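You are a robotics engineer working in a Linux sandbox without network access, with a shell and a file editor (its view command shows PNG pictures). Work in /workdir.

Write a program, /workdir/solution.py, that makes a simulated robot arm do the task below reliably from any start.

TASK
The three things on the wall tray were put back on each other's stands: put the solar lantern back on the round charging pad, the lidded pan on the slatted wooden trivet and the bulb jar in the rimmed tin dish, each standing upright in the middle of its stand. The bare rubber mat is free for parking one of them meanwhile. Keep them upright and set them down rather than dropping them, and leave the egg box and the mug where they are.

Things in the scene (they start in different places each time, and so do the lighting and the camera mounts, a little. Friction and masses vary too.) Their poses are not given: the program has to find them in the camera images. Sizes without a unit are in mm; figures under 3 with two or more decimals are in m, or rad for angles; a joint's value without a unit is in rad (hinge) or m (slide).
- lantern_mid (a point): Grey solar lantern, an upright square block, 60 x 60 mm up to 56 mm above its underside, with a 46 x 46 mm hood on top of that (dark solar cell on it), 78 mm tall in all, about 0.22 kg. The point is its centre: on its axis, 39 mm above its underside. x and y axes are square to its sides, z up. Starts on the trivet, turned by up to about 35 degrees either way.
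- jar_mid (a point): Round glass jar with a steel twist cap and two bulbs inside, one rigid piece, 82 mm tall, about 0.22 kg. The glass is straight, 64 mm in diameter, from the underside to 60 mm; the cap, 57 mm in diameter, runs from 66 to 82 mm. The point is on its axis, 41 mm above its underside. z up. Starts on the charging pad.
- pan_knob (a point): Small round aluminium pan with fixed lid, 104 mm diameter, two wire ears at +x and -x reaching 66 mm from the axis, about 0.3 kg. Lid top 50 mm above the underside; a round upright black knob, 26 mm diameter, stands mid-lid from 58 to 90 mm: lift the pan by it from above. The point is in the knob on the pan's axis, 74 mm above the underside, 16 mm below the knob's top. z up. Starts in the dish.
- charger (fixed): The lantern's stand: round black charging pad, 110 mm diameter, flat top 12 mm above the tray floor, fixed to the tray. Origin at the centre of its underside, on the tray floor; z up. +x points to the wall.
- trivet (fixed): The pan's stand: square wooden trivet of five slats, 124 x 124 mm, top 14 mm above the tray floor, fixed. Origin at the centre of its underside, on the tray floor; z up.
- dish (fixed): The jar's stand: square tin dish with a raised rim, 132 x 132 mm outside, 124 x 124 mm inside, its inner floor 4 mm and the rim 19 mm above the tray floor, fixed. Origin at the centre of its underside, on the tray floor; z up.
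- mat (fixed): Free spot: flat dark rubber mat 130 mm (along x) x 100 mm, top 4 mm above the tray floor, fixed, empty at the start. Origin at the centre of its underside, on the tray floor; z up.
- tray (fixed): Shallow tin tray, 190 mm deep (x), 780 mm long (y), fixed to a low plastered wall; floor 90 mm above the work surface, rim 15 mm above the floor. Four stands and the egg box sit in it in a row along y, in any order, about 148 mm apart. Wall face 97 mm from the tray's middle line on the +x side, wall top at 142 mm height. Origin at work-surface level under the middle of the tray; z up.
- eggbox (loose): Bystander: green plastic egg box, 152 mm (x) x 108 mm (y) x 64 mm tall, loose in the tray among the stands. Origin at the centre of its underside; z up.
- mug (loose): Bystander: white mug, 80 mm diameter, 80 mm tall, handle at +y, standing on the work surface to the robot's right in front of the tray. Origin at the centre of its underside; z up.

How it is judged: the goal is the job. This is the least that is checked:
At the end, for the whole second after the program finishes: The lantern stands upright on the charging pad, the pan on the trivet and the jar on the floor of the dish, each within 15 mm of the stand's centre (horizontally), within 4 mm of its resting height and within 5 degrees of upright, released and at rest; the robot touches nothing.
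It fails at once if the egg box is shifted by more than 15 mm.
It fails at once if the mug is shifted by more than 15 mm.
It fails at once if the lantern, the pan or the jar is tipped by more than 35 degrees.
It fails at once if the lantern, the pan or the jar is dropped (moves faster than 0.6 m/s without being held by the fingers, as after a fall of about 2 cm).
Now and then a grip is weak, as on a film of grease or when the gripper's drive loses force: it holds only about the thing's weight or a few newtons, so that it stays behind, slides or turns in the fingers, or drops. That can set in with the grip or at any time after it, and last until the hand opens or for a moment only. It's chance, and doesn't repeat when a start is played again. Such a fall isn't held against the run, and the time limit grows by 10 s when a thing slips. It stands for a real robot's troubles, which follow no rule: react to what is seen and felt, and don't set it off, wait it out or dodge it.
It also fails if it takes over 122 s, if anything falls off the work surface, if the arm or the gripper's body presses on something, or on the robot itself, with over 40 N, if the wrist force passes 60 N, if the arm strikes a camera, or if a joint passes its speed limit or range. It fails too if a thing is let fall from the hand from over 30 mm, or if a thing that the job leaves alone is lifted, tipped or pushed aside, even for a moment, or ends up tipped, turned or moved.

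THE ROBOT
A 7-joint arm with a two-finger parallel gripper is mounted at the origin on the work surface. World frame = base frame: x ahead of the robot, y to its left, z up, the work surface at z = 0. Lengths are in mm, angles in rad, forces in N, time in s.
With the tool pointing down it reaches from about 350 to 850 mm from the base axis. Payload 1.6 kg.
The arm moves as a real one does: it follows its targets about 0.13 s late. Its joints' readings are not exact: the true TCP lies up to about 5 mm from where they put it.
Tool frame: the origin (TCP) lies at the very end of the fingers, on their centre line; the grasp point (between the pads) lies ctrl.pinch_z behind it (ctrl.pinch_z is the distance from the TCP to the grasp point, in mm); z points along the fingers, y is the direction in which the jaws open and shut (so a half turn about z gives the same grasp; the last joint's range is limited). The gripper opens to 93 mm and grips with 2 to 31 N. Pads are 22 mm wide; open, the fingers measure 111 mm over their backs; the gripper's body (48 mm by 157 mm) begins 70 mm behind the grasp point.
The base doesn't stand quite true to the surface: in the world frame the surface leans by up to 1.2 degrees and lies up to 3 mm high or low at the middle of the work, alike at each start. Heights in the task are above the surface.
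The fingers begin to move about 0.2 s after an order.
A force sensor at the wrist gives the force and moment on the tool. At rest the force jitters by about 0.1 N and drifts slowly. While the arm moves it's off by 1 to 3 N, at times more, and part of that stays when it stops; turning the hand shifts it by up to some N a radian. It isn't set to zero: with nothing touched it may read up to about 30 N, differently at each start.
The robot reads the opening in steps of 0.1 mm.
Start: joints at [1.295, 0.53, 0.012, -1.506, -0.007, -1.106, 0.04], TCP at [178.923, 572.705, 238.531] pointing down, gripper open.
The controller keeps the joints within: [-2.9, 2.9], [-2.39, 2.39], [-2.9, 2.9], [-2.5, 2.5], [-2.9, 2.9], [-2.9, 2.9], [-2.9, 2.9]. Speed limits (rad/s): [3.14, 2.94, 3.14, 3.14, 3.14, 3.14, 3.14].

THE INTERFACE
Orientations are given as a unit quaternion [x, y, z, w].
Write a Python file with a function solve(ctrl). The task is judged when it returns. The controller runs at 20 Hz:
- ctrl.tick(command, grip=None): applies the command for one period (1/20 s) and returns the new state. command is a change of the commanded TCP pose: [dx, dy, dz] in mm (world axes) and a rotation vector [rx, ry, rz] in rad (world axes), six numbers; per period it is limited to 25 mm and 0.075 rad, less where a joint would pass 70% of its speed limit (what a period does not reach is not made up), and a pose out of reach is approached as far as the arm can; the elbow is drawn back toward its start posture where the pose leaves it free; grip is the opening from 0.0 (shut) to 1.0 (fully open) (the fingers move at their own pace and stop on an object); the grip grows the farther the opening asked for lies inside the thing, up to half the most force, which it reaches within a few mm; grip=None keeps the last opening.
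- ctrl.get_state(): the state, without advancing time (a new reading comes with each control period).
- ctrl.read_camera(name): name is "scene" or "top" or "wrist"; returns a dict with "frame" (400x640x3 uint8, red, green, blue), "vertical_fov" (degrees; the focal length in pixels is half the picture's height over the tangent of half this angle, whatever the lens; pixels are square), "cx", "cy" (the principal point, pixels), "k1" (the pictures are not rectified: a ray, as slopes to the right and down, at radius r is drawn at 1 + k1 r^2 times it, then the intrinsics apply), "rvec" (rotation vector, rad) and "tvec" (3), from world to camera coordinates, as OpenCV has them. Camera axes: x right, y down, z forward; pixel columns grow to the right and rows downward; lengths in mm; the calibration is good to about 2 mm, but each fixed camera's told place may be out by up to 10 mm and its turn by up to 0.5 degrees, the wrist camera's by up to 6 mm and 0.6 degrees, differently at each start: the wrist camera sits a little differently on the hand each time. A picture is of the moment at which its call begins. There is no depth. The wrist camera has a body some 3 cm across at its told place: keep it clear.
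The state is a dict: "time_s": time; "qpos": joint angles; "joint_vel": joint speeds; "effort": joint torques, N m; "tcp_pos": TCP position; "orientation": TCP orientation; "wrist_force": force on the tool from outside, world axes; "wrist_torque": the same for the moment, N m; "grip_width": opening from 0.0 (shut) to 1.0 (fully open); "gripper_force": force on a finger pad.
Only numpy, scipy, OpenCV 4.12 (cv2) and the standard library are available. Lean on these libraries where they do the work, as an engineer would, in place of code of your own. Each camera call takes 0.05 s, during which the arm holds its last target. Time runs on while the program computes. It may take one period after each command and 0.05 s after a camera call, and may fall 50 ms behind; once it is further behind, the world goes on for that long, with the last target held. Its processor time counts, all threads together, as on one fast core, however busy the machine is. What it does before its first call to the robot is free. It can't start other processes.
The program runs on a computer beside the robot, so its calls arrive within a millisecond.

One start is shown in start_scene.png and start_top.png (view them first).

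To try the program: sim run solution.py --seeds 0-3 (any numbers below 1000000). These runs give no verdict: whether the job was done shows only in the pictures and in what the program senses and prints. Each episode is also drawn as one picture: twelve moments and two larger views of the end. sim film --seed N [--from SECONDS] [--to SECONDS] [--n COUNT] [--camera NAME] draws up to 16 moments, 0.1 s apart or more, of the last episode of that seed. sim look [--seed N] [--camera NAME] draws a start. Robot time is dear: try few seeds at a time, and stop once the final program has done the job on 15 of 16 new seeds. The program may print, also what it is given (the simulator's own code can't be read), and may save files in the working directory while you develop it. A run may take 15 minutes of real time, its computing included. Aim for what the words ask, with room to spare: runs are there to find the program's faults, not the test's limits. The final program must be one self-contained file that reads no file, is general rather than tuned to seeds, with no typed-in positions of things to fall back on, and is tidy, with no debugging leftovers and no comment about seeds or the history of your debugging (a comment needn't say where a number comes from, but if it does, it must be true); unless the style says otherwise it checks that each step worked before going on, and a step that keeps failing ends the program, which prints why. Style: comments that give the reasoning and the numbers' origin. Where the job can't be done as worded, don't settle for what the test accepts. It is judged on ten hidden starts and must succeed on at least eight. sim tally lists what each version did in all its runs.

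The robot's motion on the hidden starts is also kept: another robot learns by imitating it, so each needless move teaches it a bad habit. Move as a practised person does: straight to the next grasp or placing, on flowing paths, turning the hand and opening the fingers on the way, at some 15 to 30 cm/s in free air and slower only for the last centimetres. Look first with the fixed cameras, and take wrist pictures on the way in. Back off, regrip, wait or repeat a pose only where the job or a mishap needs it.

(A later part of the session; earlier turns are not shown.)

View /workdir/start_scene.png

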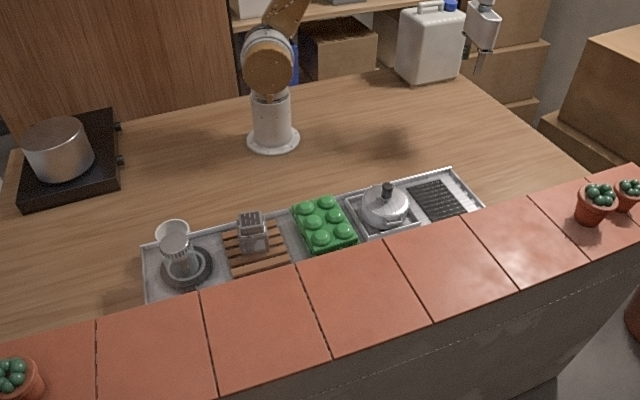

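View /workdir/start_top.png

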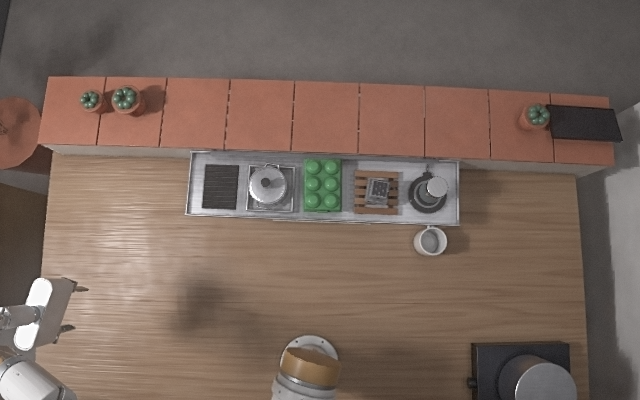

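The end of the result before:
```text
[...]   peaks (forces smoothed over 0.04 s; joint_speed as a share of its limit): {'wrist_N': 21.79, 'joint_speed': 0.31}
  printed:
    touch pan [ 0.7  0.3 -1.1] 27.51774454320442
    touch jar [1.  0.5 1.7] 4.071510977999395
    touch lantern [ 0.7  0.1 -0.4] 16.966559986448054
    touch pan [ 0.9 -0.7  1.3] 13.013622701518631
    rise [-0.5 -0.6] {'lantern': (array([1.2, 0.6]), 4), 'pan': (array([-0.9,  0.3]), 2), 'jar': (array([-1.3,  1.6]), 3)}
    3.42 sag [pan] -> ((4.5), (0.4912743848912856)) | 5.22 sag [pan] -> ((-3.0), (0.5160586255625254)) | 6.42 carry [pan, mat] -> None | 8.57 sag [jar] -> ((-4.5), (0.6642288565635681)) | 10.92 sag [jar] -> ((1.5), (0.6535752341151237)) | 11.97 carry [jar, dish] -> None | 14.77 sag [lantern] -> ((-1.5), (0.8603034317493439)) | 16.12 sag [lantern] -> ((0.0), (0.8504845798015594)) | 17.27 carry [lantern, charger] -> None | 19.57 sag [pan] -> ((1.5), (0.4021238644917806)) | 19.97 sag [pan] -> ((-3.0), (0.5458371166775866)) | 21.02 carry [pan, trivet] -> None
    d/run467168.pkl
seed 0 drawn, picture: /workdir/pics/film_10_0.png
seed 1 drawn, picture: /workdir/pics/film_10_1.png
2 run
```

View /workdir/pics/film_10_1.png

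```bash
cd /workdir; cat > lg.py <<'E'
import pickle,sys,cv2,numpy as np
np.set_printoptions(precision=1,suppress=True,linewidth=200)
L,P,E=pickle.load(open('d/run%s.pkl'%sys.argv[1],'rb'));a,b=map(float,sys.argv[2:4])
for c,g,s in L:
    if a<=s['time_s']<=b: print('%.2f'%s['time_s'],c[:3],g,s['tcp_pos'],s['wrist_force'],'w %.1f f %.1f'%(s['grip_width']*93,s['gripper_force']))
if len(sys.argv)>4: a,b=map(float,sys.argv[4:6])
print([e for e in E if a<=float(e.split()[0])<=b])
I=[cv2.putText(c['frame'][...,::-1].copy(),'%.2f'%s['time_s'],(10,390),0,.9,(0,0,255),2) for n,s,c in P if a<=s['time_s']<=b][:24]
I=[cv2.resize(i,(480,300),interpolation=cv2.INTER_AREA) for i in I]
while len(I)%4:I.append(I[0]*0)
if I: cv2.imwrite('v.png',np.vstack([np.hstack(I[i:i+4]) for i in range(0,len(I),4)]))
E
python3 lg.py 467168 2.3 7 0 30
```

View /workdir/v.png

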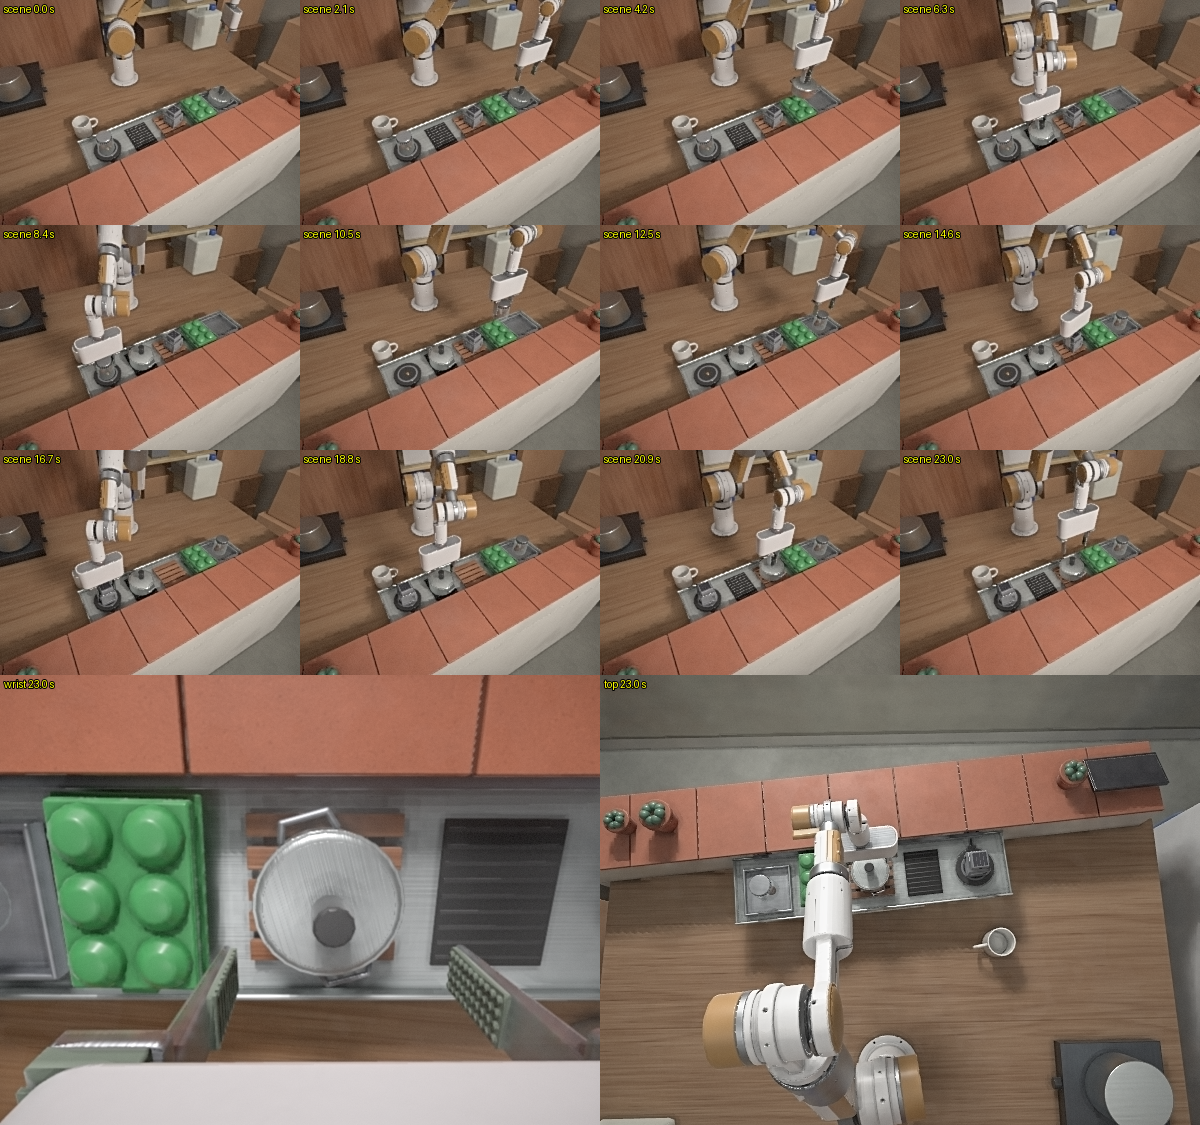

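```text
2.37 [ 0.1 -0.2 -9.8] 1.0 [497.9 321.1 179.7] [ 0.1 -9.6 -4.9] w 93.0 f 0.0
2.42 [ 0.1 -0.2 -3.7] 1.0 [497.3 320.9 171.2] [ -0.5 -10.6  -4.4] w 93.0 f 0.0
2.47 [ 0.1 -0.1 -1.4] 1.0 [497.5 320.9 164.5] [ -0.2 -10.4  -5. ] w 93.0 f 0.0
2.52 [ 0.  -0.1 -0.2] 1.0 [497.4 321.2 159.6] [-0.6 -9.7 -4.4] w 93.0 f 0.0
2.57 [0. 0. 0.] 0.0 [497.1 321.6 156.7] [-0.5 -9.7 -5.5] w 93.0 f 0.0
2.62 [0. 0. 0.] 0.0 [497.2 322.1 155.7] [-0.2 -9.8 -4.2] w 93.0 f 0.0
2.67 [0. 0. 0.] 0.0 [497.4 322.6 155.6] [-0.4 -9.8 -4.3] w 93.0 f 0.0
2.72 [0. 0. 0.] 0.0 [497.6 323.1 155.8] [ -0.3 -10.   -4.3] w 93.0 f 0.0
2.77 [0. 0. 0.] 0.0 [497.6 323.3 156.1] [-0.5 -9.9 -4.3] w 86.5 f 0.0
2.82 [0. 0. 0.] 0.0 [497.6 323.4 156.2] [ -0.6 -10.   -4.3] w 74.4 f 0.0
2.87 [0. 0. 0.] 0.0 [497.5 323.4 156.1] [-0.5 -9.6 -4.5] w 60.5 f 0.0
2.92 [0. 0. 0.] 0.0 [497.4 323.4 155.9] [-0.5 -9.8 -4.4] w 46.0 f 0.0
2.97 [0. 0. 0.] 0.0 [497.3 323.4 155.7] [-0.6 -9.8 -4.5] w 31.2 f 0.0
3.02 [0. 0. 0.] 0.0 [497.4 323.3 155.6] [-1.6 -9.7 -3.1] w 25.5 f 15.5
3.07 [0. 0. 0.] 0.0 [497.4 323.3 155.7] [ -0.7 -10.4  -2.4] w 25.5 f 15.5
3.12 [0.  0.  1.1] None [497.4 323.2 155.6] [ -0.6 -10.3  -2.1] w 25.5 f 15.5
3.17 [0.  0.  3.4] None [497.4 323.3 155.7] [  0.  -10.   -6.3] w 25.5 f 15.5
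3.22 [0.  0.  4.9] None [496.9 323.3 156. ] [ 0.2 -9.6 -8.6] w 25.5 f 15.5
3.27 [0. 0. 5.] None [495.7 322.8 157.5] [-0.3 -9.7 -9.2] w 25.5 f 15.5
3.32 [0. 0. 5.] None [495.  322.3 160.6] [ -1.  -10.   -9.2] w 25.5 f 15.5
3.37 [ 0.  -0.1  9.7] None [495.3 322.4 165.6] [ -1.  -10.1  -9.1] w 25.5 f 15.5
3.47 [ 0.2 -1.6 14.7] None [496.6 323.1 179. ] [-0.2 -9.6 -7.5] w 25.5 f 15.5
3.52 [ 0.3 -3.  11.7] None [496.9 323.  186. ] [-1.5 -9.5 -8.7] w 25.5 f 15.5
3.57 [ 0.5 -4.5 10.6] None [496.5 321.6 194.6] [ -1.6  -9.7 -10.1] w 25.5 f 15.5
3.62 [ 0.6 -6.1  9.8] None [496.7 319.3 205. ] [-0.2 -9.5 -9.4] w 25.5 f 15.5
3.67 [ 0.8 -8.1  9.2] None [497.5 315.9 216. ] [-1.1 -8.8 -8.8] w 25.5 f 15.5
3.72 [ 1.  -9.6  7.9] None [498.4 310.8 226.9] [-0.1 -8.9 -7.6] w 25.5 f 15.5
3.77 [  1.2 -11.    6.6] None [499.4 303.8 236.8] [ 0.  -8.6 -7.7] w 25.5 f 15.5
3.82 [  1.3 -12.6   5.5] None [500.5 295.1 245.5] [ 0.4 -9.3 -7.8] w 25.5 f 15.5
3.87 [  1.4 -13.3   4.2] None [501.9 285.  253.1] [-0.8 -9.  -8.3] w 25.5 f 15.5
3.92 [  1.4 -13.6   3. ] None [503.4 273.3 259.2] [-1.8 -8.7 -8.7] w 25.5 f 15.5
3.97 [  1.4 -13.8   2.1] None [504.8 260.3 264. ] [-1.  -9.1 -9.7] w 25.5 f 15.5
4.02 [  1.5 -13.9   1.3] None [506.3 246.6 267.6] [-0.8 -9.4 -8.3] w 25.5 f 15.5
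4.07 [  1.5 -13.9   0.6] None [507.7 232.7 270.2] [-0.1 -8.9 -7.2] w 25.5 f 15.5
4.12 [  1.5 -13.9   0.1] None [509.  218.6 271.9] [  0.4 -10.   -6.9] w 25.5 f 15.5
4.17 [  1.5 -13.9   0. ] None [510.2 204.6 272.8] [-0.7 -9.7 -7.7] w 25.5 f 15.5
4.22 [  1.5 -13.9   0. ] None [511.7 190.5 273.2] [  0.  -10.4  -7.6] w 25.5 f 15.5
4.27 [  1.5 -13.9   0. ] None [513.  176.5 273.2] [  0.8 -10.3  -7.6] w 25.5 f 15.5
4.32 [  1.5 -13.9   0. ] None [514.5 162.4 273.1] [  0.6 -10.3  -8.3] w 25.5 f 15.5
4.37 [  1.5 -13.9   0. ] None [515.9 148.5 273.1] [  0.7 -10.3  -5.8] w 25.5 f 15.5
4.42 [  1.5 -13.9   0. ] None [517.3 134.4 273. ] [  0.2 -10.2  -7.2] w 25.5 f 15.5
4.47 [  1.5 -13.9   0. ] None [518.8 120.6 273. ] [-0.1 -9.5 -8.1] w 25.5 f 15.5
4.52 [  1.5 -13.9   0. ] None [520.3 106.6 273. ] [ 0.6 -9.4 -7.2] w 25.5 f 15.5
4.57 [  1.5 -13.9   0. ] None [521.7  92.7 273. ] [  0.6 -10.   -7.4] w 25.5 f 15.5
4.62 [  1.5 -13.9   0. ] None [523.2  78.8 273. ] [ 0.3 -9.7 -7.4] w 25.5 f 15.5
4.67 [  1.5 -13.9   0. ] None [524.6  64.8 273.1] [  0.5 -10.8  -8.6] w 25.5 f 15.5
4.72 [  1.5 -13.9   0. ] None [526.   50.9 273. ] [  0.5 -10.6  -7.8] w 25.5 f 15.5
4.77 [  1.5 -13.9   0. ] None [527.1  37.  273. ] [  0.1 -10.4  -7.9] w 25.5 f 15.5
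4.82 [  1.5 -13.9   0. ] None [528.4  23.  273. ] [-0.6 -9.8 -8.3] w 25.5 f 15.5
4.87 [  1.5 -13.9   0. ] None [529.7   9.  273. ] [-0.1 -9.4 -7.9] w 25.5 f 15.5
4.92 [  1.5 -13.9   0. ] None [531.1  -4.8 273.1] [-0.8 -9.4 -8.3] w 25.5 f 15.5
4.97 [  1.5 -13.9   0. ] None [532.6 -18.8 273.1] [ -0.7 -11.1  -7.4] w 25.5 f 15.5
5.02 [  1.3 -12.6  -0.1] None [534.  -33.  273.1] [ -0.8 -10.8  -6.9] w 25.5 f 15.5
5.07 [  1.2 -11.   -2.2] None [535.4 -47.1 273.1] [ -1.2 -10.5  -7.5] w 25.5 f 15.5
5.12 [ 1.  -9.6 -5. ] None [536.9 -60.3 272.7] [ -0.2 -10.9  -7.4] w 25.5 f 15.5
5.17 [  1.2 -11.6 -12.7] None [538.1 -72.2 271.1] [ -1.  -10.8  -6.3] w 25.5 f 15.5
5.27 [  0.9  -8.3 -18.5] None [541.2 -92.3 260.8] [  0.2 -11.2  -8.3] w 25.5 f 15.5
5.32 [  0.4  -3.4 -13.6] None [542.1 -98.7 253. ] [ -1.4 -10.5  -5.8] w 25.5 f 15.5
5.37 [  0.2  -2.1 -13.8] None [ 543.4 -104.1  241.9] [ -0.1 -11.   -7.1] w 25.5 f 15.5
5.42 [  0.1  -1.2 -13. ] None [ 543.6 -108.3  228.5] [ -0.3 -10.9  -8.6] w 25.5 f 15.5
5.47 [  0.1  -0.5 -10.8] None [ 543.3 -111.   214.3] [ -0.6 -10.5  -8. ] w 25.5 f 15.5
5.52 [ 0.  -0.1 -8.6] None [ 542.7 -112.6  200.4] [ -0.6 -10.2  -7.5] w 25.5 f 15.5
5.57 [ 0.  -0.  -6.3] None [ 542.3 -113.2  188.2] [ 1.6 -9.5 -8. ] w 25.5 f 15.5
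5.62 [ 0.   0.  -4.1] None [ 541.9 -113.5  178.1] [-0.6 -9.2 -9.1] w 25.5 f 15.5
5.67 [ 0.   0.  -1.9] None [ 541.8 -113.4  170.5] [ -0.2 -10.4  -9.2] w 25.5 f 15.5
5.72 [ 0.  0. -1.] None [ 541.8 -113.3  165.3] [-0.9 -9.9 -9.6] w 25.5 f 15.5
5.77 [ 0.  0. -1.] None [ 542.  -113.   162.3] [-0.5 -9.7 -8.7] w 25.5 f 15.5
5.82 [ 0.  0. -1.] None [ 542.6 -112.9  161. ] [-0.6 -9.8 -8.5] w 25.5 f 15.5
5.87 [ 0.  0. -1.] None [ 543.2 -112.8  160.5] [-0.  -9.8 -7.6] w 25.5 f 15.5
5.92 [ 0.  0. -1.] None [ 543.5 -112.9  159.9] [-0.5 -9.9 -7.9] w 25.5 f 15.5
5.97 [ 0.  0. -1.] None [ 543.6 -112.8  159.2] [-0.8 -9.9 -7.8] w 25.5 f 15.5
6.02 [ 0.  0. -1.] None [ 543.5 -112.8  158.1] [-0.4 -9.6 -7.8] w 25.5 f 15.5
6.07 [ 0.  0. -1.] None [ 543.3 -112.8  156.8] [ -0.2 -10.2  -7.4] w 25.5 f 15.5
6.12 [ 0.  0. -1.] None [ 543.2 -112.7  155.4] [-0.3 -9.5 -7.8] w 25.5 f 15.5
6.17 [ 0.  0. -1.] None [ 543.3 -112.7  154.7] [-4.9 -6.  19.7] w 25.5 f 15.5
6.22 [0.  0.  4.1] 1.0 [ 543.3 -112.7  154.7] [-6.9 -5.6 18.3] w 25.5 f 15.5
6.27 [0. 0. 0.] None [ 543.3 -112.7  154.8] [-5.1 -7.2  4.8] w 25.5 f 15.5
6.32 [0. 0. 0.] None [ 543.3 -112.7  154.8] [-1.2 -9.3 -5. ] w 25.5 f 15.5
6.37 [0. 0. 0.] None [ 543.3 -112.7  154.8] [-0.4 -9.7 -6.1] w 25.5 f 15.5
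6.42 [0. 0. 0.] None [ 543.3 -112.8  154.9] [-0.5 -9.8 -4.4] w 32.1 f 0.0
6.47 [0.  0.  1.1] 1.0 [ 543.4 -113.   155. ] [-0.5 -9.8 -4.6] w 44.1 f 0.0
6.52 [0.  0.  3.4] 1.0 [ 543.3 -113.   155.1] [ -0.5 -10.1  -4.7] w 58.0 f 0.0
6.57 [0.  0.  5.6] 1.0 [ 542.6 -112.9  155.8] [-0.4 -9.6 -4.8] w 72.5 f 0.0
6.62 [0.  0.  7.9] 1.0 [ 541.5 -112.7  157.8] [-0.7 -9.6 -5.7] w 85.3 f 0.0
6.67 [ 0.  -0.2 10.1] 1.0 [ 540.9 -112.5  162. ] [ -1.  -10.4  -4.9] w 90.3 f 0.0
6.72 [ 0.2 -2.5 10.8] 1.0 [ 540.9 -112.6  169. ] [ -1.5 -11.3  -4.7] w 92.1 f 0.0
6.77 [ 0.4 -5.4  9. ] 1.0 [ 541.4 -113.1  178.2] [-0.7 -9.9 -4.6] w 92.7 f 0.0
6.82 [ 0.6 -8.6  7.4] 1.0 [ 542.3 -114.9  188.7] [-0.6 -9.  -6.2] w 92.8 f 0.0
6.87 [  0.9 -11.8   5.7] 1.0 [ 543.3 -119.   198.9] [ 0.4 -8.3 -4.3] w 93.0 f 0.0
6.92 [  1.  -13.5   3.6] 1.0 [ 544.5 -126.1  208. ] [-1.9 -8.2 -4.4] w 93.0 f 0.0
6.97 [  1.  -13.8   1.9] 1.0 [ 545.6 -136.1  215.1] [-1.9 -8.4 -2.9] w 93.0 f 0.0
["1.12 observe [] -> ['dish']", "1.77 observe [] -> ['pan', 'dish']", "2.02 observe [] -> ['pan', 'dish']", "2.32 observe [] -> ['pan', 'dish']", "2.52 reach ['pan'] -> True", "3.07 close ['pan'] -> True", "3.42 sag ['pan'] -> ((4.5), (0.4912743848912856))", "5.22 sag ['pan'] -> ((-3.0), (0.5160586255625254))", "6.42 carry ['pan', 'mat'] -> None", "7.07 observe [] -> ['lantern', 'pan', 'jar', 'charger', 'trivet']", "7.32 observe [] -> ['pan', 'jar', 'charger', 'trivet', 'mat']", "7.57 observe [] -> ['pan', 'jar', 'charger', 'mat']", "7.82 reach ['jar'] -> True", "8.22 close ['jar'] -> True", "8.57 sag ['jar'] -> ((-4.5), (0.6642288565635681))", "10.92 sag ['jar'] -> ((1.5), (0.6535752341151237))", "11.97 carry ['jar', 'dish'] -> None", "12.72 observe [] -> ['jar', 'dish']", "13.22 observe [] -> ['lantern', 'jar', 'trivet', 'dish']", "13.47 observe [] -> ['lantern', 'trivet', 'dish']", "13.67 observe [] -> ['lantern', 'trivet']", "13.97 reach ['lantern'] -> True", "14.42 close ['lantern'] -> True", "14.77 sag ['lantern'] -> ((-1.5), (0.8603034317493439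))", "16.12 sag ['lantern'] -> ((0.0), (0.8504845798015594))", "17.27 carry ['lantern', 'charger'] -> None", "18.02 observe [] -> ['lantern', 'pan', 'charger', 'trivet']", "18.27 observe [] -> ['lantern', 'pan', 'charger', 'trivet']", "18.47 observe [] -> ['lantern', 'pan', 'trivet', 'mat']", "18.67 reach ['pan'] -> True", "19.22 close ['pan'] -> True", "19.57 sag ['pan'] -> ((1.5), (0.4021238644917806))", "19.97 sag ['pan'] -> ((-3.0), (0.5458371166775866))", "21.02 carry ['pan', 'trivet'] -> None", "21.67 observe [] -> ['pan', 'trivet', 'dish', 'mat']"]
```

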